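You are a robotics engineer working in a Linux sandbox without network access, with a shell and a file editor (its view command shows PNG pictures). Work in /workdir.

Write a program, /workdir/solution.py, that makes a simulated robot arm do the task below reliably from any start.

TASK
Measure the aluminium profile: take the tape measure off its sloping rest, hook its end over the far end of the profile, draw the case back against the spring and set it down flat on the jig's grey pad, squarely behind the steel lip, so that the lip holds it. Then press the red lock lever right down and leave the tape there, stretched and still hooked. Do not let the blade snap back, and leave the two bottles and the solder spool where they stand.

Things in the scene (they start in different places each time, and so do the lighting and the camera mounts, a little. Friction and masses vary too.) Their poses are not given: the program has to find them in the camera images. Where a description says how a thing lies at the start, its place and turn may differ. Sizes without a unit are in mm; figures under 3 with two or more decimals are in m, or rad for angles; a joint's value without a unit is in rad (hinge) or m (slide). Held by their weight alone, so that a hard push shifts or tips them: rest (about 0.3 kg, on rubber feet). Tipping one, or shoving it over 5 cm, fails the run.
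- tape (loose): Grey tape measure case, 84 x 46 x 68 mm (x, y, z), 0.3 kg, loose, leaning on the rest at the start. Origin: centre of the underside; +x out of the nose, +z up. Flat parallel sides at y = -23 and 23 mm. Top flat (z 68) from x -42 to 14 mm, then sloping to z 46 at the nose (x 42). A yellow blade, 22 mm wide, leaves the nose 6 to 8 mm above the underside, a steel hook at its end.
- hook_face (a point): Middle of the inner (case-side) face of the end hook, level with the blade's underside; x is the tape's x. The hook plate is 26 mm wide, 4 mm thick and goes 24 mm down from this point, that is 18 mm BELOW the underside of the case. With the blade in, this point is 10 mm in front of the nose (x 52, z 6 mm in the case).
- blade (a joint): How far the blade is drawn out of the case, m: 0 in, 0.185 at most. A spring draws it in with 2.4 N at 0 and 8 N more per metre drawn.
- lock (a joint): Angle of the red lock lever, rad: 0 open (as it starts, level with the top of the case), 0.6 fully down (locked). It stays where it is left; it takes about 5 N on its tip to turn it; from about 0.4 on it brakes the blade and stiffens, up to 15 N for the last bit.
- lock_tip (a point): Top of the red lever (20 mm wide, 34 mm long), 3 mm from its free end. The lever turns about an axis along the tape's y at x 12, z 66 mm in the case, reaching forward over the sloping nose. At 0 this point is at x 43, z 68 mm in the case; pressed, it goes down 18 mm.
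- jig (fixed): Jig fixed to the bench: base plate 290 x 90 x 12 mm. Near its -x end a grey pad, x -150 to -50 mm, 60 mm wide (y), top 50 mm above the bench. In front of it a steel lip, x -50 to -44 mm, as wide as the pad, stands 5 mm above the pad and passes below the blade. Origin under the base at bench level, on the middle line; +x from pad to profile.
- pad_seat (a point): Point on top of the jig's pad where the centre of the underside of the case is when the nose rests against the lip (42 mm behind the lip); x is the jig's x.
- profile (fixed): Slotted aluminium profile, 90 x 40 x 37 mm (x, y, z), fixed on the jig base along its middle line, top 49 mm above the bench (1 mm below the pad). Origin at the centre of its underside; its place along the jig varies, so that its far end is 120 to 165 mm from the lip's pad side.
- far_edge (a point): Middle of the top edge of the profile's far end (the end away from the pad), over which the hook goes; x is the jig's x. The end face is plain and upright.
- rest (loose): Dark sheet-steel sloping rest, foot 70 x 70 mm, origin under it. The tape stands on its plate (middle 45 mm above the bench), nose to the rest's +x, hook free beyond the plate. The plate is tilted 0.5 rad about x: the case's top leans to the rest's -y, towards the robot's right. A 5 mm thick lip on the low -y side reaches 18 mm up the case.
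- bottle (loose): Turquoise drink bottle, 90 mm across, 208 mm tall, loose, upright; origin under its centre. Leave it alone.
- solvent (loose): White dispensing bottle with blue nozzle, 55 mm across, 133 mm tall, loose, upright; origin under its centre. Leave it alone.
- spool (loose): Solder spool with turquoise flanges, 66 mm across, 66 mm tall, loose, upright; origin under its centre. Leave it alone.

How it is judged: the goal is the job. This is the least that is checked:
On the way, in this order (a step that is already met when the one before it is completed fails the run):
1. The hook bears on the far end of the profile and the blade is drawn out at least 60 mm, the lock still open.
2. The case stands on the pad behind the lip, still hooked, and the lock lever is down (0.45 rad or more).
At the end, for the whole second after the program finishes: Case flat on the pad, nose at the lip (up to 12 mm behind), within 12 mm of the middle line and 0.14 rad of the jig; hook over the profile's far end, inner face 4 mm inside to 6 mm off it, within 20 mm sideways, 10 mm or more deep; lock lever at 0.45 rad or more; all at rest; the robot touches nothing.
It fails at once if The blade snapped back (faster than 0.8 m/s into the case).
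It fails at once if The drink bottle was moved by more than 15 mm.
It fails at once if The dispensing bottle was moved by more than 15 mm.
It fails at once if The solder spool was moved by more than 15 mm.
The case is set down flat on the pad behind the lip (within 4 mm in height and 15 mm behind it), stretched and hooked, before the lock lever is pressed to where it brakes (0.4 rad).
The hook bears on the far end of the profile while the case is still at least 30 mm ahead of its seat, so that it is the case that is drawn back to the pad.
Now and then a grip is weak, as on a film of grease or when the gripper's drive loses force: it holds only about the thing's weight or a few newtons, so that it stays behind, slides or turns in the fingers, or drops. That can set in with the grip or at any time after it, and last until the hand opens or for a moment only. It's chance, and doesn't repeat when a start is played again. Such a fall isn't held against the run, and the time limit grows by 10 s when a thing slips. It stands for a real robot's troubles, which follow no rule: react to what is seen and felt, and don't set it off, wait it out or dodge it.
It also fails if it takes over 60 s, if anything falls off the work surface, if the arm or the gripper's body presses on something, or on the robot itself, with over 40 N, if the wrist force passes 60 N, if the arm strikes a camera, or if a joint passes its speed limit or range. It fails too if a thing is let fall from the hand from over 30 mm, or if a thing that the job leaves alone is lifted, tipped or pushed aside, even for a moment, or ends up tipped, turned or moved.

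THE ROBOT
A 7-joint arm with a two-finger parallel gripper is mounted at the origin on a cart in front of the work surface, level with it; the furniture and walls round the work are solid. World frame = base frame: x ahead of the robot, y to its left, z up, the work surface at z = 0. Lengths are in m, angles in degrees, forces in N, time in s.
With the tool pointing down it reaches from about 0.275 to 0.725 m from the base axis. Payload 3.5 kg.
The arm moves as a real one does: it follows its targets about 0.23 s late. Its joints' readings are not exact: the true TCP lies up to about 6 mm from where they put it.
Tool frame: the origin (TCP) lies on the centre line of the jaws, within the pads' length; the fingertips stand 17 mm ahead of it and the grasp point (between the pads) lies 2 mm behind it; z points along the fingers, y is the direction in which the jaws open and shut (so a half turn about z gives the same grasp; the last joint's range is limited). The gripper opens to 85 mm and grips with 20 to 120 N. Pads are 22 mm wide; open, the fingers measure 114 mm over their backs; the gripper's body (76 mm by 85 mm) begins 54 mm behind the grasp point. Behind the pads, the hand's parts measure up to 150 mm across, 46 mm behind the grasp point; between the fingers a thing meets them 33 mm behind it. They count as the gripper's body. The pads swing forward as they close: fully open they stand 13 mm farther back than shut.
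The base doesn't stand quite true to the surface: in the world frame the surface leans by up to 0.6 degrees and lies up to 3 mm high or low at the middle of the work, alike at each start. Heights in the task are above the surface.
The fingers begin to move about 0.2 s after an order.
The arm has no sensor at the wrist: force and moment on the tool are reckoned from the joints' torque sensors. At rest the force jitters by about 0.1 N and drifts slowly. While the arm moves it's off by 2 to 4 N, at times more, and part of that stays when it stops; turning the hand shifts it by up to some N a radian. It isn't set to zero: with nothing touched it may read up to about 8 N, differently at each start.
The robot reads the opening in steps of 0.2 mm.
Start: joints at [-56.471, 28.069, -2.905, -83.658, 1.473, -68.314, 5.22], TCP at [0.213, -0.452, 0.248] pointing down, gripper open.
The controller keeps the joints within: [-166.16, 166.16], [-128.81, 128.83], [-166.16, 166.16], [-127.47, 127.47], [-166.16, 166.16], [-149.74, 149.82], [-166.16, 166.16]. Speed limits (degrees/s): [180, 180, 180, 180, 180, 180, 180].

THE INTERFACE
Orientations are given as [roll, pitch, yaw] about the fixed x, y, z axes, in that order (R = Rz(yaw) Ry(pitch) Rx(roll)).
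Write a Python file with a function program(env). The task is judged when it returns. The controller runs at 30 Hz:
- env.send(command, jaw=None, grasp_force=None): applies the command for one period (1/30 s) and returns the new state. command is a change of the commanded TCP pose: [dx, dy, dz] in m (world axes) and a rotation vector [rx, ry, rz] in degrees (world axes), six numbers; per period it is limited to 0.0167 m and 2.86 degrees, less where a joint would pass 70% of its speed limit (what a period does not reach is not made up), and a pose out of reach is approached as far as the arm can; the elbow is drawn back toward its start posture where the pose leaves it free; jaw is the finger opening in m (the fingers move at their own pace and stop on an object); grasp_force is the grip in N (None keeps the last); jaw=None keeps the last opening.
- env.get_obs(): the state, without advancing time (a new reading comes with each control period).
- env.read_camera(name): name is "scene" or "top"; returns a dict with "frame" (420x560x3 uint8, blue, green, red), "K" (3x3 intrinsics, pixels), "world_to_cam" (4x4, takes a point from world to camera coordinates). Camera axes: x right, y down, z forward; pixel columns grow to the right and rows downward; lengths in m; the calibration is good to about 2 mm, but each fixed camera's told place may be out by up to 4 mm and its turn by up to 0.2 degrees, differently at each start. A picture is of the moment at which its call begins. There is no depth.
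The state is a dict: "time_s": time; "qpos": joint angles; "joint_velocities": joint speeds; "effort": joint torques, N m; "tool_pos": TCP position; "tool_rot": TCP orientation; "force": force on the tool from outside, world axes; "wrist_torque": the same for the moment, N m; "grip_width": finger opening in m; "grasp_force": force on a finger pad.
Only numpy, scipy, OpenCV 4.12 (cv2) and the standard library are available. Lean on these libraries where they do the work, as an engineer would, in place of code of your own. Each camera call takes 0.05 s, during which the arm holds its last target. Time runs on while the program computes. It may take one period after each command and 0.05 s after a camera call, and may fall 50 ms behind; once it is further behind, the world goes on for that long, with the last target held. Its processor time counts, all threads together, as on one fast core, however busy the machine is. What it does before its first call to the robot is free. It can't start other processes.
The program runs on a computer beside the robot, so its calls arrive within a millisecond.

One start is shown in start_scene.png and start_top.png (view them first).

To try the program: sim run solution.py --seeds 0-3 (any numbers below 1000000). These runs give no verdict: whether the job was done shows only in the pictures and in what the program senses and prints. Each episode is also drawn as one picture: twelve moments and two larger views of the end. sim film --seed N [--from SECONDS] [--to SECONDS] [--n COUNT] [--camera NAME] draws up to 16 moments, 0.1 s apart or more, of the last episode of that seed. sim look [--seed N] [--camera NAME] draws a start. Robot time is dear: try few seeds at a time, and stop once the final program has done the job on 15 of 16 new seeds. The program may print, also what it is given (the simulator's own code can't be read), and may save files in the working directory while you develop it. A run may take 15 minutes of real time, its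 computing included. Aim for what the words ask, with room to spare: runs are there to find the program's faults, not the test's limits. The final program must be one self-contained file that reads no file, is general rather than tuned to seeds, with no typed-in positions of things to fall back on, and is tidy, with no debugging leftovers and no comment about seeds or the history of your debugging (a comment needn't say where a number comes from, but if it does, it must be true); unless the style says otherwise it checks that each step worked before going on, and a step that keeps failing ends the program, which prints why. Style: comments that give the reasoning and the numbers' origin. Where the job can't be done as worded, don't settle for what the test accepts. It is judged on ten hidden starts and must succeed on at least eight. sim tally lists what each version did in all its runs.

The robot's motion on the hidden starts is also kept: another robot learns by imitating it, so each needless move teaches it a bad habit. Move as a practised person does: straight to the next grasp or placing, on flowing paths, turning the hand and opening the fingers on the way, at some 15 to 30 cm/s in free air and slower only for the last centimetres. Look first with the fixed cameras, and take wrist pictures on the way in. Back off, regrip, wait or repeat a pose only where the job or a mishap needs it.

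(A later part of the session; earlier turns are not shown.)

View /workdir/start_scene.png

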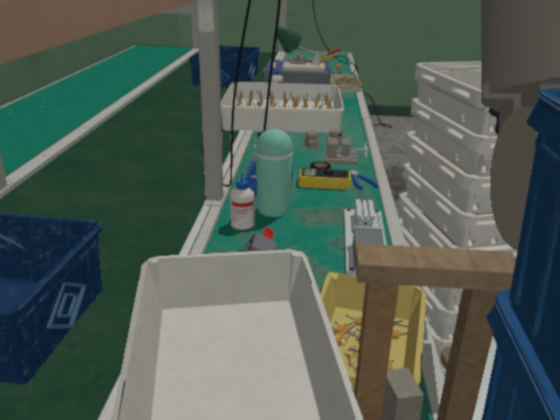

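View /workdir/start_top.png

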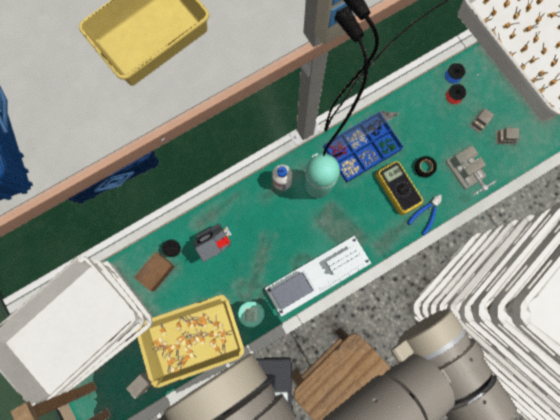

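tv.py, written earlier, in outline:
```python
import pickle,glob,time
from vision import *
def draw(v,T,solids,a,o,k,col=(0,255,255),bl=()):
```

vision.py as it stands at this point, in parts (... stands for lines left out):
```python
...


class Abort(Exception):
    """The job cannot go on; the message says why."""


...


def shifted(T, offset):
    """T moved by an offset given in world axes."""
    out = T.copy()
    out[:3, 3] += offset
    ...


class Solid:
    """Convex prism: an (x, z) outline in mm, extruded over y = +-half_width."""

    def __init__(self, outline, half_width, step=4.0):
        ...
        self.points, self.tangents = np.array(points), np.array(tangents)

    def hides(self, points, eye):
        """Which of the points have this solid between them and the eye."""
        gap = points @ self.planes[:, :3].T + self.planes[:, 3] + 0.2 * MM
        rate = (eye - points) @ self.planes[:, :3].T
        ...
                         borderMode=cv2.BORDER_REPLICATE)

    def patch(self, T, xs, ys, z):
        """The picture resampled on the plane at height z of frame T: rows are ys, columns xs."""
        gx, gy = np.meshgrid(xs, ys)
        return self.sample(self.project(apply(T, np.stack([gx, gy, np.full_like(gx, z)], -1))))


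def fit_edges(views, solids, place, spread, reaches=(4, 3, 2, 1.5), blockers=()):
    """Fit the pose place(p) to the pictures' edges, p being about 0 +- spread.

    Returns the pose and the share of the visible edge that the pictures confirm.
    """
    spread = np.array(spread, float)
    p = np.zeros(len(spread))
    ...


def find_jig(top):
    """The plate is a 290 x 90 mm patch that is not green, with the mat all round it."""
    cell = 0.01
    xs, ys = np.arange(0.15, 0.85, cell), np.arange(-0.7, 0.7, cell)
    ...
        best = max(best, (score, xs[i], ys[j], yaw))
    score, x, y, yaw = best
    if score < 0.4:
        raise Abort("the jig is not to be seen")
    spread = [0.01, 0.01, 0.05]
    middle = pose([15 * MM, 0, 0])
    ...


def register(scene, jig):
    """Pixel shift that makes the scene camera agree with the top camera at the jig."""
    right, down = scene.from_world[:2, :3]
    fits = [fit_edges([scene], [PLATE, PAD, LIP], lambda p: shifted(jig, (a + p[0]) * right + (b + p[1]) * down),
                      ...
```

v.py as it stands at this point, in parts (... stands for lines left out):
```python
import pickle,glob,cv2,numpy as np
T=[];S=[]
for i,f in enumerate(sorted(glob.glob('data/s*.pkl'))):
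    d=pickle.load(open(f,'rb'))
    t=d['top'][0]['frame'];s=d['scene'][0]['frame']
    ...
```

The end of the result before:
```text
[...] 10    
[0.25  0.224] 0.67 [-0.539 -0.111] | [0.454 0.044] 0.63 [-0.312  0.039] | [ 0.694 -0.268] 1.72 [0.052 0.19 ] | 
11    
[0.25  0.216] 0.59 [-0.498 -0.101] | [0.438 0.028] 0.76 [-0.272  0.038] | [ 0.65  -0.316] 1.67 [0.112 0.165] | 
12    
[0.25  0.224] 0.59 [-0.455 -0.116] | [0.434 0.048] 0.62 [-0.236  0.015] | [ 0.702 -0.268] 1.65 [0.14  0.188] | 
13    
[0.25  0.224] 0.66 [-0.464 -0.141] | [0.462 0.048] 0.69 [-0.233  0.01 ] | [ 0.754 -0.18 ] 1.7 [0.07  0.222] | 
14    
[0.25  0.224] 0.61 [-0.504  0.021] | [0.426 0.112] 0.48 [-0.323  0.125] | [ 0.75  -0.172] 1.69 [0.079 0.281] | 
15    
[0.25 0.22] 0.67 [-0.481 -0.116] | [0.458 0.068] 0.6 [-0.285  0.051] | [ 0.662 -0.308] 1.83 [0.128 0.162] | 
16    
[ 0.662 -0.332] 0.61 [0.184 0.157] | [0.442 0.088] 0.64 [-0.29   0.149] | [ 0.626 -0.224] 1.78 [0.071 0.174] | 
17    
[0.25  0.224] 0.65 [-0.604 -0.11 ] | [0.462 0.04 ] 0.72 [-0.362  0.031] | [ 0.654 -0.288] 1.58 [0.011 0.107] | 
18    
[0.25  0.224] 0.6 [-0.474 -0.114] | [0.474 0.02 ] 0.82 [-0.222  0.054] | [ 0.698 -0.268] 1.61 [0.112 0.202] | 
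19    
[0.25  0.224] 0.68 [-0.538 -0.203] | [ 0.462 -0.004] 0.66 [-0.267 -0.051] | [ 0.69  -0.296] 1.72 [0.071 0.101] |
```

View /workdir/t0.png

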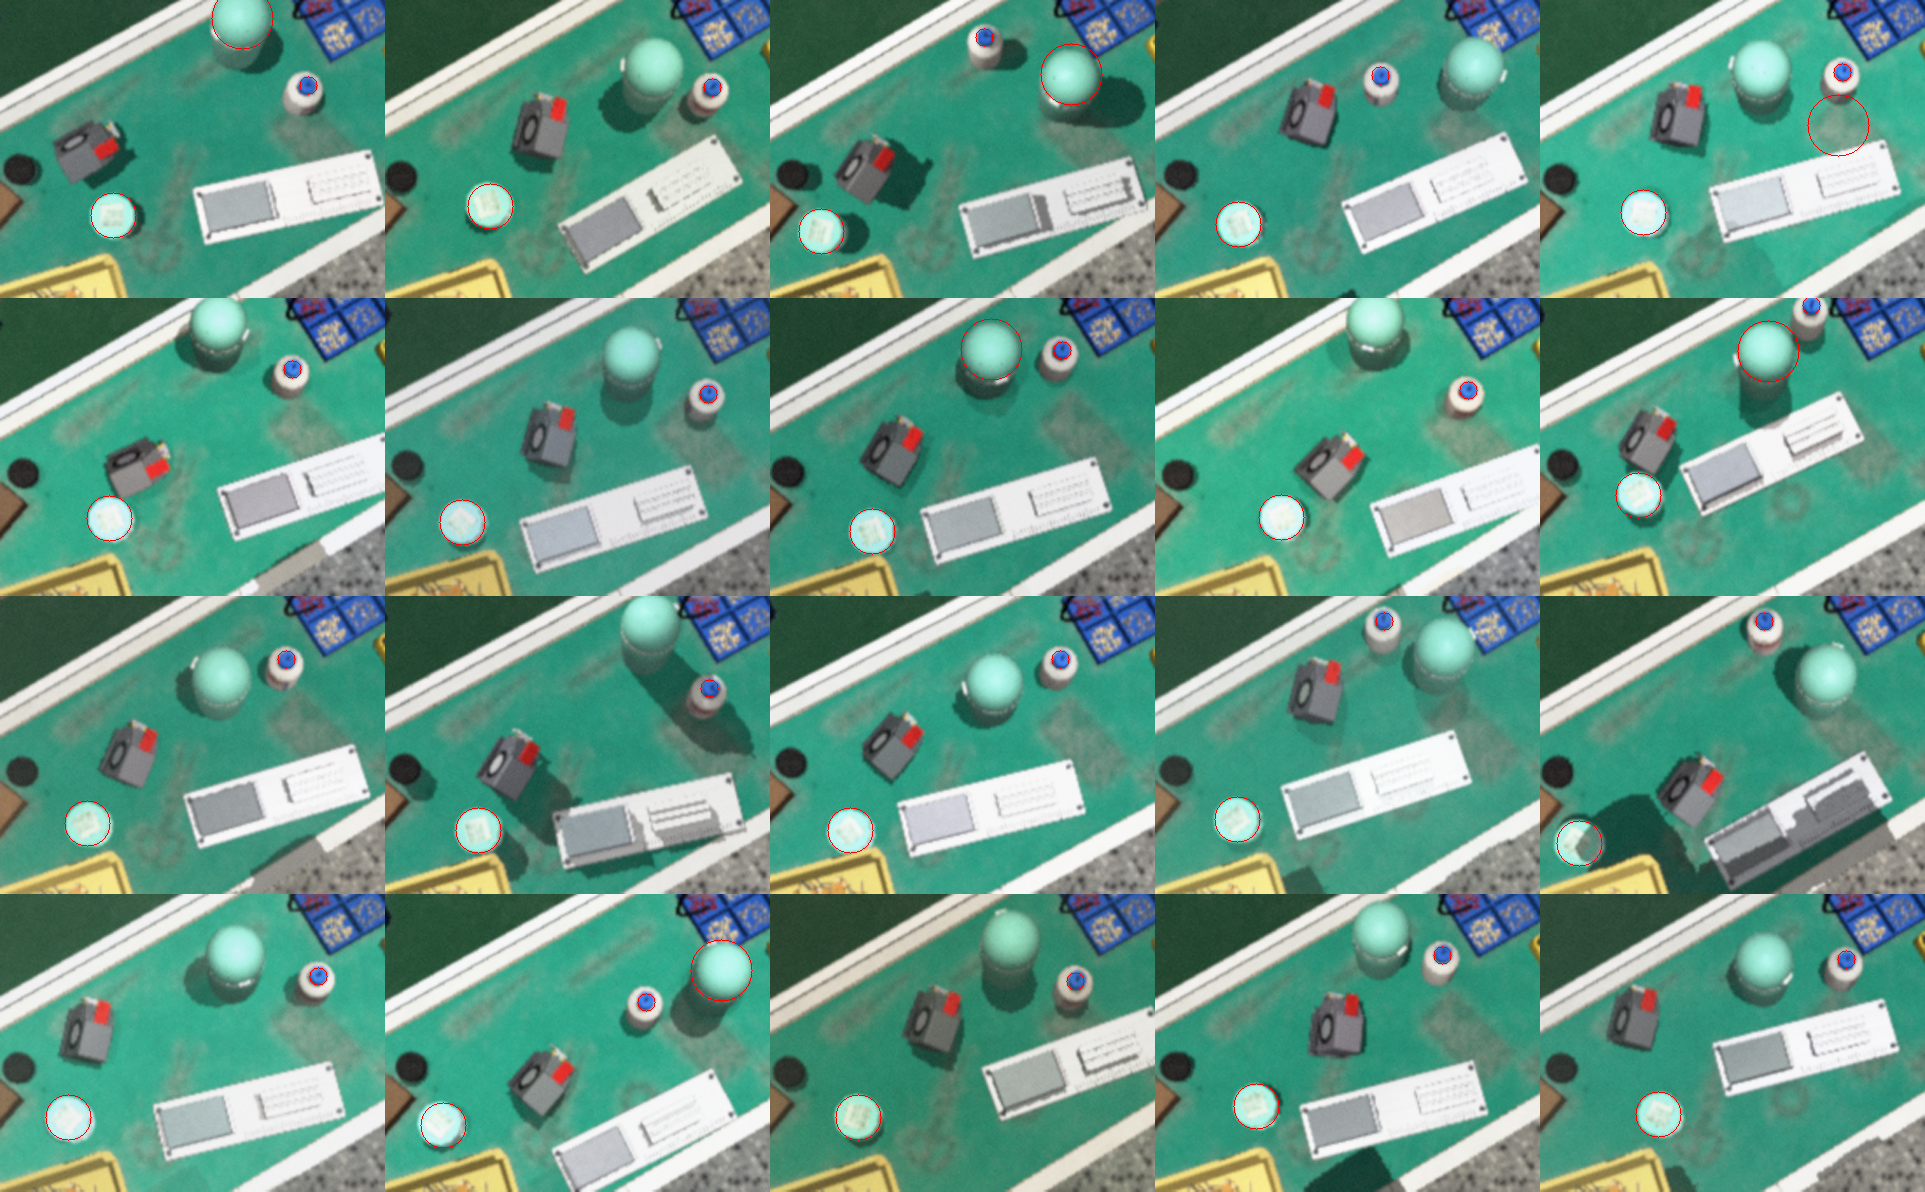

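```bash
cd /workdir; cat > solution.py <<'E'
"""Hook a tape measure over a profile, draw its case back behind the jig's lip and lock it.

The fixed cameras find everything by fitting the edges of simple solids, whose sizes are the
task's. All poses live in the top camera's version of the world: the scene camera is shifted
to agree with it at the jig, and the held tape is measured against the arm's own reading, so
the errors of the cameras and of the arm drop out of the distance between tape and jig.
The last millimetres (pad, lip, lever) are done by feel.

Poses are 4 x 4 matrices; lengths are in m (model outlines in mm), angles in rad.
"""
from collections import deque, namedtuple
from itertools import product

import cv2
import numpy as np
from numpy.linalg import inv, norm
from scipy.spatial import ConvexHull
from scipy.spatial.transform import Rotation, Slerp

MM = 1e-3
UP = np.array([0.0, 0.0, 1.0])


class Abort(Exception):
    """The job cannot go on; the message says why."""


class Mishap(Exception):
    """The tape is not where it should be and has to be looked for again."""


# ------------------------------------------------------------------------------ geometry

def pose(xyz=(0, 0, 0), roll=0.0, pitch=0.0, yaw=0.0):
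    T = np.eye(4)
    T[:3, :3] = Rotation.from_euler("xyz", [roll, pitch, yaw]).as_matrix()
    T[:3, 3] = xyz
    return T


def apply(T, points):
    return np.asarray(points) @ T[:3, :3].T + T[:3, 3]


def shifted(T, offset):
    """T moved by an offset given in world axes."""
    out = T.copy()
    out[:3, 3] += offset
    return out


def difference(A, B):
    """Shift and rotation vector, in world axes, that lead from A to B."""
    return np.r_[B[:3, 3] - A[:3, 3], Rotation.from_matrix(B[:3, :3] @ A[:3, :3].T).as_rotvec()]


def displaced(T, change):
    """The inverse of difference(): T moved by a shift and a rotation vector."""
    out = shifted(T, change[:3])
    out[:3, :3] = Rotation.from_rotvec(change[3:]).as_matrix() @ T[:3, :3]
    return out


def between(A, B, share):
    return displaced(A, share * difference(A, B))


def grid(*axes):
    return np.stack(np.meshgrid(*axes, indexing="ij"), -1).reshape(-1, len(axes)).astype(float)


class Solid:
    """Convex prism: an (x, z) outline in mm, extruded over y = +-half_width."""

    def __init__(self, outline, half_width, step=4.0):
        n = len(outline)
        self.corners = MM * np.array([(x, y, z) for y in (-half_width, half_width) for x, z in outline])
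        self.planes = np.unique(ConvexHull(self.corners).equations.round(9), axis=0)
        edges = [(s + i, s + (i + 1) % n) for s in (0, n) for i in range(n)] + [(i, i + n) for i in range(n)]
        points, tangents = [], []
        for i, j in edges:
            edge = self.corners[j] - self.corners[i]
            count = int(norm(edge) / (step * MM))
            points += [self.corners[i] + edge * k / count for k in range(1, count)]
            tangents += [edge / norm(edge)] * (count - 1)
        self.points, self.tangents = np.array(points), np.array(tangents)

    def hides(self, points, eye):
        """Which of the points have this solid between them and the eye."""
        gap = points @ self.planes[:, :3].T + self.planes[:, 3] + 0.2 * MM
        rate = (eye - points) @ self.planes[:, :3].T
        rate[np.abs(rate) < 1e-12] = 1e-12
        enter = np.where(rate < 0, -gap / rate, 0).max(1)
        leave = np.where(rate > 0, -gap / rate, 1).min(1)
        return np.maximum(enter, 0) < leave


def box(x0, x1, half_width, z0, z1, step=4.0):
    return Solid([(x0, z0), (x1, z0), (x1, z1), (x0, z1)], half_width, step)


# The tape, in its own frame. Of the lever only the top face counts.
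CASE = Solid([(-42, 0), (42, 0), (42, 46), (14, 68), (-42, 68)], 23)
LEVER = box(12, 46, 10, 67.5, 68.5, step=2.0)
HOOK = box(52, 56, 13, -18, 8)
TAPE = [CASE, LEVER]
TAPE_POINTS = np.vstack([CASE.points, LEVER.corners, HOOK.corners])
LEVER_FACE = MM * grid(np.arange(17, 44, 5), [-5, 0, 5], [68.6])
CASE_MIDDLE = MM * np.array([0, 0, 34])
HOOK_FACE = MM * np.array([52, 0, 6])
NOSE_X = 42 * MM
REST_TILT, REST_HEIGHT = 0.5, 45 * MM

# The jig, in its own frame. In the pictures the plate ends 10 mm behind the pad.
PLATE = box(-160, 130, 45, 0, 12, step=6.0)
PAD = box(-150, -50, 30, 12, 50)
LIP = box(-50, -44, 30, 12, 55)
PLATE_MIDDLE = pose([-15 * MM, 0, 0])
LIP_X, PAD_TOP, PROFILE_TOP = -50 * MM, 50 * MM, 49 * MM

# What the hand hides from the cameras (tool frame): its body with the wrist, and the linkages.
HAND_SHADE = [box(-40, 40, 44, -330, -54), box(-18, 18, 62, -90, -36)]

Obstacle = namedtuple("Obstacle", "centre radius height rounding")


# -------------------------------------------------------------------------------- vision

def matness(bgr):
    """1 on the green mat, in light or shade; 0 on grey and white things."""
    return np.clip(4 * (bgr[..., 1] - bgr[..., 2]) / (bgr[..., 1] + bgr[..., 2] + 10), 0, 1)


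def redness(bgr):
    return np.clip(2 * (bgr[..., 2] - bgr[..., :2].max(-1)) / (bgr[..., 2] + 20) - 0.2, 0, 1)


def yellowness(bgr):
    return np.clip(2.5 * (bgr[..., 1:].min(-1) - bgr[..., 0]) / (bgr[..., 2] + 20), 0, 1)


def edge_field(image):
    """Edge direction as (cos, sin) of twice its angle, of length 1 on any clear edge."""
    gx, gy = (cv2.Sobel(image, cv2.CV_32F, dx, 1 - dx) / 8 for dx in (1, 0))
    xx, yy, xy = (gx * gx).sum(-1), (gy * gy).sum(-1), (gx * gy).sum(-1)
    return np.dstack([xx - yy, 2 * xy]) / (xx + yy + 60)[..., None]


class View:
    """One picture with its calibration; `shade` lists (solid, pose) pairs that hide things."""

    def __init__(self, shot, nudge=(0, 0), world=np.eye(4), shade=()):
        self.image = shot["frame"].astype(np.float32)
        self.K = np.array(shot["K"], float)
        self.K[:2, 2] += nudge
        self.from_world = np.array(shot["world_to_cam"], float) @ world
        self.eye = inv(self.from_world)[:3, 3]
        self.shade = list(shade)

    def project(self, points):
        q = apply(self.from_world, points) @ self.K.T
        return q[..., :2] / q[..., 2:]

    def at_height(self, pixel, z):
        ray = self.from_world[:3, :3].T @ inv(self.K) @ [pixel[0], pixel[1], 1]
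        return self.eye + ray * (z - self.eye[2]) / ray[2]

    def sample(self, pixels):
        pixels = np.asarray(pixels, np.float32)
        return cv2.remap(self.image, pixels[..., 0], pixels[..., 1], cv2.INTER_CUBIC,
                         borderMode=cv2.BORDER_REPLICATE)

    def patch(self, T, xs, ys, z):
        """The picture resampled on the plane at height z of frame T: rows are ys, columns xs."""
        gx, gy = np.meshgrid(xs, ys)
        return self.sample(self.project(apply(T, np.stack([gx, gy, np.full_like(gx, z)], -1))))

    def sees(self, T, points, solids):
        seen = np.ones(len(points), bool)
        for solid, where in [(s, T) for s in solids] + self.shade:
            back = inv(where)
            seen &= ~solid.hides(apply(back @ T, points), apply(back, self.eye))
        return seen

    def outline(self, T, solids):
        """Visible edge points of a model at T, their pixels and the edges' normals there."""
        points = np.vstack([s.points for s in solids])
        seen = self.sees(T, points, solids)
        points, tangents = points[seen], np.vstack([s.tangents for s in solids])[seen]
        pixels = self.project(apply(T, points))
        along = self.project(apply(T, points + MM * tangents)) - pixels
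        return points, pixels, along[:, ::-1] * [1, -1] / (norm(along, axis=1, keepdims=True) + 1e-9)

    def match_edges(self, T, solids, reach):
        """For each visible edge point, the best picture edge within `reach` pixels across it."""
        points, pixels, normals = self.outline(T, solids)
        if not len(points):
            return points, pixels, normals, np.zeros(0)
        offsets = np.arange(-reach - 1, reach + 1.01, 0.25)
        lines = pixels[:, None] + offsets[:, None] * normals[:, None]
        along = (normals[:, ::-1] * [1, -1])[:, None]
        colours = sum(self.sample(lines + k * along) for k in (-1, 0, 1)) / 3
        slope = norm(colours[:, 6:] - colours[:, :-6], axis=2)
        offsets, inner = offsets[4:-4], slope[:, 1:-1]
        peaks = inner * ((inner >= slope[:, 2:]) & (inner >= slope[:, :-2]))
        best = np.argmax(np.sqrt(peaks) * np.exp(-0.5 * (offsets / reach) ** 2), axis=1)
        # Steps under 6 grey levels are noise; from 36 on an edge counts in full.
        weights = np.clip((peaks[np.arange(len(best)), best] - 6) / 30, 0, 1)
        return points, pixels + offsets[best, None] * normals, normals, weights


def fit_edges(views, solids, place, spread, reaches=(3, 2, 1.5)):
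    """Fit the pose place(p) to the pictures' edges, p being about 0 +- spread.

    Returns the pose and the share of the visible edges that the pictures confirm.
    """
    spread = np.array(spread, float)
    p, unit = np.zeros(len(spread)), np.eye(len(spread))
    for reach in reaches:
        matches = [view.match_edges(place(p * spread), solids, reach) for view in views]

        def misses(q):
            T = place(q * spread)
            return np.concatenate([((view.project(apply(T, points)) - pixels) * normals).sum(1)
                                   for view, (points, pixels, normals, _) in zip(views, matches)])

        weights = np.concatenate([m[3] for m in matches])
        start = misses(p)
        slopes = np.stack([(misses(p + 0.01 * e) - start) / 0.01 for e in unit], 1)
        step = np.zeros(len(p))
        for _ in range(6):  # reweighted least squares: false matches lose their say
            w = weights / (1 + ((start + slopes @ step) / (0.3 * reach)) ** 2) ** 2
            step = -np.linalg.solve(slopes.T @ (w[:, None] * slopes) + unit, slopes.T @ (w * start) + p)
        p = p + step
    return place(p * spread), np.sum(weights * (np.abs(misses(p)) < 0.7)) / max(len(weights), 1)


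def best_tape_pose(views, poses, shifts):
    """Of the given tape poses, each moved by any of the shifts, the one that looks most like it.

    The score adds the share of edges and, at half weight, the share of red lever that are
    found where they should be. Returns (score, pose).
    """
    cues, half = [], 70  # pixels round the tape: its length and the widest shift
    for view in views:
        corner = np.round(view.project(apply(poses[0], CASE_MIDDLE))) - half
        window = cv2.getRectSubPix(view.image, (2 * half + 1,) * 2, tuple(corner + half))
        cues.append((corner, edge_field(window), redness(window)))
    best = (-np.inf, None)
    for T in poses:
        score, middle = np.zeros(len(shifts)), apply(T, CASE_MIDDLE)
        for view, (corner, field, red) in zip(views, cues):
            moves = np.round(view.project(middle + shifts) - view.project(middle)).astype(int)
            _, first, back = np.unique(moves @ [1, 1000], return_index=True, return_inverse=True)

            def look_up(cue, pixels):
                at = np.clip(np.round(pixels - corner).astype(int) + moves[first, None], 0, 2 * half)
                return cue[at[..., 1], at[..., 0]]

            _, pixels, normals = (a[::2] for a in view.outline(T, TAPE))
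            twice = np.c_[normals[:, 0] ** 2 - normals[:, 1] ** 2, 2 * normals.prod(1)]
            lever = view.project(apply(T, LEVER_FACE[view.sees(T, LEVER_FACE, [CASE])]))
            score += (np.einsum("spk,pk->s", look_up(field, pixels), twice) / (len(pixels) + 10)
                      + 0.5 * look_up(red, lever).sum(1) / (len(lever) + 4))[back]
        best = max(best, (score.max() / len(views), shifted(T, shifts[score.argmax()])), key=lambda b: b[0])
    return best


def find_jig(top):
    """The plate is a 290 x 90 mm patch that is not green, with the mat all round it."""
    cell = 0.01
    xs, ys = np.arange(0.15, 0.85, cell), np.arange(-0.7, 0.7, cell)
    mat = matness(top.patch(np.eye(4), xs, ys, 12 * MM))
    gx, gy = np.meshgrid(*[np.arange(-17, 18) * cell] * 2)
    best = (-1.0,)
    for yaw in np.radians(np.arange(0, 180, 4)):
        u, v = np.abs(gx * np.cos(yaw) + gy * np.sin(yaw)), np.abs(gy * np.cos(yaw) - gx * np.sin(yaw))
        inside = np.clip((0.145 - u) / cell + 0.5, 0, 1) * np.clip((0.045 - v) / cell + 0.5, 0, 1)
        rim = ((u < 0.165) & (v < 0.065)) * (1 - inside)
        _, score, _, (i, j) = cv2.minMaxLoc(cv2.filter2D(mat, -1, rim / rim.sum() - inside / inside.sum()))
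        best = max(best, (score, xs[i], ys[j], yaw))
    _, x, y, yaw = best

    def refine(T, solids, reaches):
        return fit_edges([top], solids, lambda p: T @ pose([p[0], p[1], 0], yaw=p[2]), [0.01, 0.01, 0.05], reaches)

    plate, _ = refine(pose([x, y, 0], yaw=yaw) @ inv(PLATE_MIDDLE), [PLATE], (4, 3, 2))
    # The plate fits either way round; the pad's outline tells which end is which.
    turned = plate @ PLATE_MIDDLE @ pose(yaw=np.pi) @ inv(PLATE_MIDDLE)
    jig, support = max((refine(T, [PLATE, PAD], (2, 1.5)) for T in (plate, turned)), key=lambda f: f[1])
    if support < 0.5:
        raise Abort("the jig is not to be seen")
    return jig


def scene_nudge(scene, jig):
    """Pixel shift that makes the scene camera agree with the top camera at the jig."""
    across = scene.from_world[:2, :3]
    fits = [fit_edges([scene], [PLATE, PAD, LIP], lambda p: shifted(jig, (start + p) @ across), [6 * MM] * 2)
            for start in MM * grid([-6, 0, 6], [-4, 4])]
    seen, _ = max(fits, key=lambda f: f[1])
    return scene.project(seen[:3, 3]) - scene.project(jig[:3, 3])


def find_far_end(top, scene, jig):
    """x of the profile's far end in the jig (70 to 115 mm by the task).

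    From above the profile is white on white but for the dark line of its near end, 90 mm
    before the far one; the scene camera sees the far end itself against the bench. The two
    have to point to the same place, give or take a few millimetres.
    """
    xs, ys = np.arange(-50, 150) * MM, np.arange(-18, 19, 2) * MM
    ends = np.flatnonzero((xs > 66 * MM) & (xs < 120 * MM))
    side = scene.patch(jig, xs, ys, PROFILE_TOP).mean(0)
    above = top.patch(jig, xs, ys, PROFILE_TOP).mean((0, 2))
    # Blur makes the bright profile look about 2 mm longer than it is in the scene picture.
    far = np.array([norm(side[e - 3:e + 2].mean(0) - side[e + 3:e + 8].mean(0)) for e in ends])
    near = np.array([above[e - 89:e - 85].mean() - above[e - 95:e - 91].mean() for e in ends])
    near = cv2.dilate(np.clip(near, 0, 40)[None], np.ones((1, 9)))[0]
    return xs[ends[np.argmax(far * (1 + near / 40))]]


def find_obstacles(top):
    """Each of the three things shows from above as a disc of known size, height and colour."""
    def turquoise(c):
        return np.clip((c[..., 1] - c[..., 2]) / 25, 0, 1) * np.clip((c[..., 0] - c[..., 2]) / 12, 0, 1)

    def pale(c):
        return np.clip(c.min(-1) / 160, 0, 1) * np.clip((c[..., 1] - c[..., 2] + 15) / 25, 0, 1)

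    def blue_in_white(c):
        return np.clip((c[..., 0] - c[..., 1]) / 30, 0, 1) - (1 - matness(c)) * np.clip(c.min(-1) / 120, 0, 1)

    cell = 3 * MM
    xs, ys = np.arange(0.3, 0.85, cell), np.arange(-0.5, 0.3, cell)
    obstacles = []
    # disc's colour, radius and height; the thing's radius, height and the rounding of its top
    for colour, disc, z, *size in ((turquoise, 45 * MM, 163 * MM, 45 * MM, 208 * MM, 45 * MM),
                                   (blue_in_white, 13 * MM, 110 * MM, 28 * MM, 133 * MM, 25 * MM),
                                   (pale, 33 * MM, 66 * MM, 33 * MM, 66 * MM, 0.0)):
        image = top.patch(np.eye(4), xs, ys, z)
        gy, gx = np.mgrid[-20:21, -20:21] * cell
        r, twice = np.hypot(gx, gy), 2 * np.arctan2(gy, gx)
        inside, rim, ring = r < disc, (r > disc + 2 * MM) & (r < disc + 12 * MM), np.abs(r - disc) < cell
        field = edge_field(image)
        score = cv2.filter2D(colour(image), -1, inside / inside.sum() - (colour is not turquoise) * rim / rim.sum())
        for k, wave in enumerate((np.cos, np.sin)):
            score += cv2.filter2D(field[..., k], -1, ring * wave(twice) / ring.sum())
        i, j = cv2.minMaxLoc(score)[3]
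        obstacles.append(Obstacle(np.array([xs[i], ys[j]]), *size))
    return obstacles


def blobs(mask, least):
    """Centre pixels of the mask's patches of at least that area."""
    count, _, stats, centres = cv2.connectedComponentsWithStats(mask.astype(np.uint8))
    return [centres[i] for i in range(1, count) if stats[i, cv2.CC_STAT_AREA] >= least]


def in_reach(point):
    return 0.25 < norm(point[:2]) < 0.8


def find_tape_on_rest(top):
    """The rest fixes the tape's tilt and height; the red lever says where to try each heading."""
    lever = LEVER_FACE.mean(0)
    height = REST_HEIGHT + lever[2] * np.cos(REST_TILT)
    best = (-np.inf, None)
    for pixel in blobs(redness(top.image) > 0.7, 25):
        spot = top.at_height(pixel, height)
        if in_reach(spot):
            poses = [pose(spot, roll=REST_TILT, yaw=yaw) @ pose(-lever) for yaw in np.radians(np.arange(0, 360, 6))]
            best = max(best, best_tape_pose([top], poses, MM * grid([-2.5, 0, 2.5], [-2.5, 0, 2.5], [0])),
                       key=lambda b: b[0])
    score, T = best
    print("DBG rest", round(score, 2))
    if score < 0.5:
        raise Abort("the tape is not to be seen on its rest")
    return fit_edges([top], TAPE, lambda p: displaced(T, np.array([p[0], p[1], 0, 0, 0, p[2]])),
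                     [3 * MM, 3 * MM, 0.1])[0]


def find_tape_near(views, expected):
    """The tape between the fingers: it can have slid along them or turned about the jaws' axis."""
    def turned(T, pitch):
        return T @ pose(CASE_MIDDLE, pitch=pitch) @ pose(-CASE_MIDDLE)

    def shifts(x, z):
        return MM * grid(np.arange(-x, x + 1, 2.5), np.arange(-10, 11, 2.5), np.arange(-z, z + 1, 2.5)) @ expected[:3, :3].T

    def refine(T, pitch_spread):
        return fit_edges(views, TAPE, lambda p: turned(shifted(T, p[:3]), p[3]), [4 * MM] * 3 + [pitch_spread], (2, 1.5))

    score, T = best_tape_pose(views, [expected], shifts(10, 10))
    free, support = refine(T, 0.1)
    print("DBG near", round(score, 2), round(support, 2), np.round(difference(np.eye(4), inv(expected) @ free) * 1e3, 1))
    # The pictures give the pitch to about 0.03 rad: a tape that has not moved is known better.
    if score > 0.6 and norm(difference(expected, free)[3:]) < 0.05:
        return refine(T, 0.003)[0]
    score, T = best_tape_pose(views, [turned(expected, a) for a in np.arange(-14, 15) * 0.1], shifts(40, 40))
    free, support = refine(T, 0.1)
    print("DBG wide", round(score, 2), round(support, 2), np.round(difference(np.eye(4), inv(expected) @ free) * 1e3, 1))
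    if score < 0.4:
        raise Mishap("the tape is not to be seen in the hand")
    return free


def blade_shows(top, jig, far_end):
    """Whether the yellow blade lies over the last 40 mm of the profile."""
    strip = top.patch(jig, far_end - MM * np.arange(10, 50, 2), MM * np.arange(-24, 25, 2), 60 * MM)
    return np.mean(yellowness(strip).max(0) > 0.6) > 0.6


# ------------------------------------------------------------------------------- the arm

TICK = 1 / 30
LAG = 0.225                                           # s, by which the arm follows its targets
FAST, BRISK, SLOW, FEEL = 0.27, 0.12, 0.04, 0.012     # m/s
TURN = 1.0                                            # rad/s
GRIP = 60.0                                           # N
BUMP = 15.0                                           # N: well above the 2 to 4 N error in motion

Leg = namedtuple("Leg", "pose speed jaw", defaults=[None])


class Arm:
    """Follows smooth paths, stops at a contact and keeps an eye on the grip."""

    def __init__(self, env):
        self.env = env
        self.obs = env.get_obs()
        self.goal = self.sent = self.hand
        self.bias = np.zeros(6)                        # from the targets sent to the readings
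        self.history = deque([(self.time - 1, self.sent)], maxlen=15)
        self.forces = deque([self.obs["force"]] * 15, maxlen=15)
        self.jaw = None
        self.holding = self.weak = False

    @property
    def hand(self):
        return pose(self.obs["tool_pos"], *np.radians(self.obs["tool_rot"]))

    @property
    def time(self):
        return self.obs["time_s"]

    def step(self, goal, free=False):
        """One control period towards the goal; in free air the bias is learnt as well."""
        change = difference(self.sent, displaced(goal, -self.bias))
        change /= max(1, norm(change[:3]) / 0.016, norm(change[3:]) / 0.048)  # the controller's limits
        self.obs = self.env.send(np.r_[change[:3], np.degrees(change[3:])], jaw=self.jaw, grasp_force=GRIP)
        self.goal, self.sent = goal, displaced(self.sent, change)
        self.history.append((self.time, self.sent))
        self.forces.append(self.obs["force"])
        if free:
            times, targets = zip(*self.history)
            errors = np.array([difference(T, self.hand) for T in targets])
            error = np.array([np.interp(self.time - LAG, times, e) for e in errors.T])
            self.bias += 0.06 * (error - self.bias)
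        if self.holding:
            self.weak |= self.obs["grasp_force"] < 0.6 * GRIP
            if self.obs["grip_width"] < 35 * MM:
                self.holding = False
                raise Mishap("the tape has left the fingers")

    def wait(self, seconds):
        for _ in range(round(seconds / TICK)):
            self.step(self.goal)

    def jolt(self):
        """The force now against that of 0.3 to 0.5 s ago, which takes out offset and drift."""
        return self.obs["force"] - np.mean(list(self.forces)[:6], axis=0)

    def halt(self):
        """Call the target back to where the hand is, which takes the load off a contact."""
        self.step(self.hand)
        self.wait(LAG)

    def move(self, *legs, touch=None, until=lambda: False, settle=0.0):
        """Go through the legs without stopping. Returns False if it was cut short.

        A bump cuts it short, so does until(), and so does the force `touch` (a vector, N).
        """
        poses, times = [self.goal], [0.0]
        for leg in legs:
            d = difference(poses[-1], leg.pose)
            times.append(times[-1] + max(norm(d[:3]) / leg.speed, norm(d[3:]) / TURN, 1e-3))
            poses.append(leg.pose)
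        # Steady speed on each leg, averaged over 0.4 s: soft starts and stops, round corners.
        window = np.hanning(14)[1:-1]
        ticks = np.arange(1, (times[-1] + settle) / TICK + len(window) - 1) * TICK
        moments = np.clip(ticks[:, None] - TICK * np.arange(len(window)), 0, times[-1])
        poses = np.array(poses)
        places = np.stack([np.interp(moments, times, x) @ window for x in poses[:, :3, 3].T], 1) / window.sum()
        turns = Slerp(times, Rotation.from_matrix(poses[:, :3, :3]))
        clock = np.minimum(moments @ window / window.sum(), times[-1])
        for t, place, turn in zip(clock, places, turns(clock).as_matrix()):
            leg = legs[min(np.searchsorted(times[1:], t), len(legs) - 1)]
            if leg.jaw is not None:
                self.jaw = leg.jaw
            goal = np.eye(4)
            goal[:3, :3], goal[:3, 3] = turn, place
            self.step(goal, free=leg.speed > SLOW)
            touched = touch is not None and self.jolt() @ touch > touch @ touch
            if touched or norm(self.jolt()) > BUMP or until():
                self.halt()
                return False
        return True

    def close(self):
        """Grip, and return the width at which the fingers came to rest."""
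        self.jaw, self.weak = 0.0, False
        self.wait(0.3)  # the fingers start 0.2 s late
        for _ in range(30):
            before = self.obs["grip_width"]
            self.wait(2 * TICK)
            if before - self.obs["grip_width"] < 0.5 * MM:
                break
        self.holding = True
        return self.obs["grip_width"]

    def open(self, width):
        self.jaw, self.holding = width, False
        for _ in range(30):
            self.step(self.goal)
            if self.obs["grip_width"] > width - 12 * MM:
                break


# ------------------------------------------------------------------------------ planning

def hand_points(width):
    """Points on the outside of the hand and wrist (tool frame) at an opening, by the task's sizes."""
    half = width / 2 / MM
    z = np.arange(17, -91, -12)
    fingers = np.interp(-z, [-17, 20, 48, 75], [half + 14, half + 15, half + 33, max(half + 33, 65)])
    depth = np.interp(-z, [20, 48], [11, 18])
    points = [np.c_[a * depth, b * fingers, z] for a in (-1, 0, 1) for b in (-1, 1)]
    around = np.arange(12) * np.pi / 6
    for back, radius in [(b, 45) for b in range(56, 220, 20)] + [(b, 75) for b in range(230, 350, 30)]:
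        points.append(np.c_[radius * np.cos(around), radius * np.sin(around), np.full(12, -back)])
    return MM * np.vstack(points)


def clearance(points, obstacles):
    """Least distance from the points to the bottles and the spool."""
    gaps = []
    for centre, radius, height, rounding in obstacles:
        out = norm(points[:, :2] - centre, axis=1) - radius + rounding
        over = points[:, 2] - height + rounding
        gaps.append((np.hypot(out.clip(0), over.clip(0)) + np.maximum(out, over).clip(max=0)).min() - rounding)
    return min(gaps)


def route(start, end, points, obstacles):
    """Free-air legs from start to end: straight if that leaves 25 mm, else the least detour that does."""
    def room(*poses):
        along = [between(A, B, s) for A, B in zip(poses, poses[1:]) for s in np.linspace(0, 1, 9)]
        return clearance(np.vstack([apply(T, points) for T in along]), obstacles)

    wanted = min([25 * MM] + [clearance(apply(T, points), obstacles) - 2 * MM for T in (start, end)])
    if room(start, end) >= wanted:
        return [Leg(end, FAST)]
    side = np.cross(UP, end[:3, 3] - start[:3, 3])
    side /= norm(side) + 1e-9
    for across, rise in sorted(product(np.arange(-5, 6) * 0.03, (0, 0.06, 0.12)), key=lambda d: d[0] ** 2 + 4 * d[1] ** 2):
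        via = shifted(between(start, end, 0.5), across * side + rise * UP)
        if room(start, via, end) >= wanted:
            return [Leg(via, FAST), Leg(end, FAST)]
    raise Abort("there is no way past the bottles")


def grip_pose(lean):
    """The tool in the tape's frame, gripping the sides and leaning towards the tail by `lean`.

    It aims at the middle of the case, so the weight has no lever, and goes in until the case
    is 30 mm behind the grasp point (it would meet the linkages at 33 and the body at 54).
    """
    tool = pose(CASE_MIDDLE, pitch=-lean) @ pose(roll=np.pi)
    x, _, z = apply(inv(tool), np.vstack([CASE.points, LEVER.points])).T
    return tool @ pose([0, 0, min(z[np.abs(x) < 21 * MM].min() + 32 * MM, z.min() + 50 * MM)])


# ------------------------------------------------------------------------------- the job

LEAN = 0.35            # leaning back, the hand leaves the lever and the blade in the top camera's view
OPENING = 76 * MM      # 15 mm on each side of the case, for the errors of camera and arm
CARRY_HEIGHT = 0.1     # of the case's underside: the hook passes 16 mm over the spool, 27 over the lip
OVERSHOOT = 12 * MM    # the hook is let down this far beyond the profile's end
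# The hook reaches only 18 mm below the case: 12 go to its hold and 6 to the case's clearance
# over the profile. Drawn with the nose a little down, the case then climbs to clear the lip.
HOOK_DEPTH, DRAW_PITCH = 12 * MM, 0.045
LIP_GAP = 7 * MM       # the nose is let down this far behind the lip


class Job:
    def __init__(self, env):
        self.env = env
        self.first = View(env.read_camera("top"))
        scene = env.read_camera("scene")
        self.jig = find_jig(self.first)
        self.nudge = {"top": (0, 0), "scene": scene_nudge(View(scene), self.jig)}
        self.far_end = find_far_end(self.first, View(scene, self.nudge["scene"]), self.jig)
        self.obstacles = find_obstacles(self.first)
        self.tape = find_tape_on_rest(self.first)  # where it was last seen standing
        self.grip = None                           # the tool in the tape's frame, while it is held
        self.arm = Arm(env)
        self.home = self.arm.hand

    def run(self):
        self.pick()
        self.hook()
        self.draw()
        self.seat()
        self.lock()

    # ---- looking

    def views(self, names=("scene", "top"), in_hand=False):
        """Fresh pictures. With in_hand, the hand's motion between them is taken out."""
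        views, hand = [], self.arm.hand
        for name in names:
            obs = self.env.get_obs()
            now = pose(obs["tool_pos"], *np.radians(obs["tool_rot"])) if in_hand else hand
            views.append(View(self.env.read_camera(name), self.nudge[name], now @ inv(hand),
                              [(solid, hand) for solid in HAND_SHADE]))
        return views

    def check_grip(self):
        """Measure how the tape sits in the hand. Returns whether it has slipped."""
        before = self.grip
        self.grip = inv(find_tape_near(self.views(in_hand=True), self.arm.hand @ inv(before))) @ self.arm.hand
        change = difference(before, self.grip)
        print("DBG grip", round(self.arm.time, 2), np.round(change * 1e3, 1), self.arm.weak, np.round(self.arm.bias * 1e3, 1))
        return norm(change[[0, 2]]) > 9 * MM or norm(change[3:]) > 0.07

    def held_in_jig(self):
        return inv(self.jig) @ self.arm.hand @ inv(self.grip)

    # ---- the steps

    def holding_at(self, nose_x, z, pitch=0.0):
        """Tool pose that puts the lower edge of the nose at (nose_x, 0, z) in the jig."""
        return self.jig @ pose([nose_x, 0, z], pitch=pitch) @ pose([-NOSE_X, 0, 0]) @ self.grip

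    def on_draw_line(self, nose_x):
        """Tool pose on the blade's line through the hook's place at the profile's end."""
        z = PROFILE_TOP + 18 * MM - HOOK_DEPTH + (self.far_end - nose_x) * np.tan(DRAW_PITCH)
        return self.holding_at(nose_x, z, DRAW_PITCH)

    def pick(self):
        arm = self.arm
        grasp = self.tape @ grip_pose(LEAN)
        before = grasp @ pose([0, 0, -65 * MM])
        print("DBG clear", clearance(apply(grasp, hand_points(OPENING)), self.obstacles), clearance(apply(before, hand_points(OPENING)), self.obstacles))
        arm.jaw = OPENING
        if not arm.move(*route(arm.goal, before, hand_points(OPENING), self.obstacles),
                        Leg(grasp @ pose([0, 0, -15 * MM]), BRISK), Leg(grasp, 1.5 * SLOW)):
            raise Mishap("the hand met something on its way to the tape")
        self.grip = inv(self.tape) @ grasp
        arm.close()

    def hook(self):
        arm = self.arm
        nose_x = self.far_end + OVERSHOOT - (HOOK_FACE[0] - NOSE_X)
        lifted = shifted(arm.goal, 45 * MM * UP)
        points = np.vstack([hand_points(46 * MM), apply(inv(self.grip), TAPE_POINTS)])
        arm.move(Leg(lifted, BRISK), *route(lifted, self.holding_at(nose_x, CARRY_HEIGHT), points, self.obstacles))
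        self.check_grip()
        low = self.on_draw_line(nose_x)
        print("DBG low", arm.move(Leg(shifted(low, 18 * MM * UP), BRISK), Leg(low, SLOW)))

    def draw(self):
        arm = self.arm
        print("DBG draw", arm.move(Leg(self.on_draw_line(self.far_end - 20 * MM), 1.5 * SLOW), Leg(self.on_draw_line(LIP_X - LIP_GAP), BRISK)))
        self.check_grip()
        print("DBG blade", blade_shows(self.views(["top"])[0], self.jig, self.far_end))

    def seat(self):
        arm = self.arm
        x = LIP_X - LIP_GAP
        r = arm.move(Leg(self.holding_at(x, PAD_TOP + 5 * MM), SLOW), Leg(self.holding_at(x, PAD_TOP - 8 * MM), FEEL), touch=6 * UP, settle=LAG)
        print("DBG pad", r, np.round(self.held_in_jig()[:3, 3] * 1e3, 1))
        ahead = self.jig[:3, 0]
        start = shifted(arm.goal, 0.7 * MM * UP)
        r = arm.move(Leg(start, FEEL), Leg(shifted(start, (LIP_GAP + 7 * MM) * ahead), FEEL), touch=-7 * ahead, settle=LAG)
        print("DBG lip", r, np.round(self.held_in_jig()[:3, 3] * 1e3, 1))

    def lock(self):
        arm = self.arm
        case = arm.hand @ inv(grip_pose(LEAN))
        arm.open(66 * MM)

        def fingertip(x, z):
            return case @ pose([x, 0, z], pitch=-0.45) @ pose(roll=np.pi) @ pose([11 * MM, 0, -17 * MM])

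        out = shifted(arm.goal, 40 * MM * UP)
        arm.move(Leg(shifted(arm.goal, 15 * MM * UP), BRISK), Leg(out, BRISK, 0.0), Leg(fingertip(20 * MM, 86 * MM), BRISK), Leg(fingertip(35 * MM, 80 * MM), SLOW), settle=0.2)
        self.views()
        base = np.mean(arm.forces, axis=0)
        for _ in range(120):
            f = (arm.obs["force"] - base)[2]
            if f > 26:
                break
            arm.step(shifted(arm.goal, -UP * TICK * np.clip(0.8 * MM * (30 - f), 5 * MM, 25 * MM)))
        print("DBG press", f, apply(inv(case) @ arm.hand, [-11 * MM, 0, 17 * MM]))
        arm.move(Leg(fingertip(25 * MM, 0.115), BRISK)) or arm.move(Leg(fingertip(25 * MM, 0.115), BRISK))
        self.views()


def program(env):
    try:
        Job(env).run()
    except Abort as why:
        print("Stopped:", why)
E
cat > tv2.py <<'E'
import pickle,glob,time,sys
from solution import *
from tv import crop
L=[]
for i,fn in enumerate(sorted(glob.glob('data/s*.pkl'))):
    d=pickle.load(open(fn,'rb'))
    class E:
        def read_camera(s,n):return d[n][0]
        def get_obs(s):return d['obs']
    t=time.process_time();j=Job(E());t=time.process_time()-t;top=j.first
    g=j.tape@grip_pose(LEAN);b=g@pose([0,0,-.065]);j.grip=grip_pose(LEAN)
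    pts=np.vstack([hand_points(.046), apply(inv(j.grip), TAPE_POINTS)])
    t1=time.process_time();r=route(shifted(g,.045*UP),j.holding_at(j.far_end,.1),pts,j.obstacles);t1=time.process_time()-t1
    print(i,round(t,2),j.far_end.round(3),j.nudge['scene'].round(1),[round(1e3*clearance(apply(T,hand_points(OPENING)),j.obstacles)) for T in(g,b)],len(r),round(t1,3),round(1e3*min(clearance(apply(j.on_draw_line(x),pts),j.obstacles) for x in np.arange(-.06,j.far_end,.01))))
    a,o=crop(top,np.array([.58,-.12,0]),220,170,1.75);P=lambda p:tuple(((top.project(p)-o+.5)*1.75).astype(int))
    for ob,z in zip(j.obstacles,(.163,.11,.066)): cv2.circle(a,P(np.r_[ob.centre,z]),int(ob.radius*500/1.25*1.75),(0,0,255))
    for p in top.outline(j.tape,TAPE)[0]: cv2.circle(a,P(apply(j.tape,p)),0,(0,255,255))
    cv2.line(a,P(apply(j.jig,[j.far_end,-.03,.049])),P(apply(j.jig,[j.far_end,.03,.049])),(255,0,0))
    cv2.polylines(a,[np.array([P(T[:3,3]) for T in [g]+[l.pose for l in r]])],False,(255,0,255))
    L.append(a)
print(grip_pose(LEAN).round(4))
cv2.imwrite('t0.png',np.vstack([np.hstack(L[i:i+5]) for i in range(0,20,5)]))
E
OMP_NUM_THREADS=1 python3 tv2.py | paste - -
```

View /workdir/t0.png

```text
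DBG rest 0.99	0 0.61 0.109 [3.2 1. ] [12, 30] 1 0.002 71
DBG rest 1.01	1 0.6 0.089 [-1.1  1.1] [74, 82] 2 0.01 57
DBG rest 1.05	2 0.57 0.095 [1.8 1.6] [57, 86] 1 0.002 51
DBG rest 1.03	3 0.56 0.072 [-1.3 -1.4] [50, 64] 2 0.016 54
DBG rest 1.06	4 0.57 0.099 [-1.8 -1.3] [31, 40] 2 0.022 59
DBG rest 0.99	5 0.56 0.076 [-2.8 -1.1] [16, 31] 1 0.002 94
DBG rest 1.0	6 0.56 0.118 [-1.3 -0.4] [73, 91] 1 0.002 72
DBG rest 1.01	7 0.55 0.104 [1.7 1.5] [49, 69] 1 0.002 58
DBG rest 1.05	8 0.55 0.079 [-1.8 -1.2] [53, 78] 1 0.002 75
DBG rest 1.04	9 0.56 0.106 [2.9 1.2] [29, 41] 2 0.009 5
DBG rest 1.06	10 0.56 0.095 [ 0.7 -0.1] [64, 99] 2 0.009 68
DBG rest 1.03	11 0.56 0.074 [-0.8 -1.3] [49, 71] 1 0.002 96
DBG rest 1.03	12 0.56 0.088 [ 1.1 -1. ] [67, 92] 2 0.009 52
DBG rest 1.01	13 0.56 0.076 [ 2.2 -0.3] [72, 77] 1 0.003 60
DBG rest 1.05	14 0.57 0.094 [-0.7 -2.4] [127, 142] 1 0.002 65
DBG rest 1.05	15 0.57 0.097 [1.9 0.9] [66, 101] 1 0.003 94
DBG rest 1.08	16 0.56 0.071 [-1.9 -1.8] [111, 129] 1 0.002 107
DBG rest 0.99	17 0.57 0.078 [-2.9 -1.3] [68, 91] 2 0.016 35
DBG rest 0.96	18 0.57 0.115 [2.1 0.5] [64, 91] 1 0.002 53
DBG rest 1.02	19 0.56 0.087 [ 2.1 -0.6] [63, 78] 2 0.016 5
[[ 0.9394 -0.      0.3429 -0.004 ]	 [ 0.     -1.     -0.      0.    ]
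 [ 0.3429  0.     -0.9394  0.0449]	 [ 0.      0.      0.      1.    ]]
```

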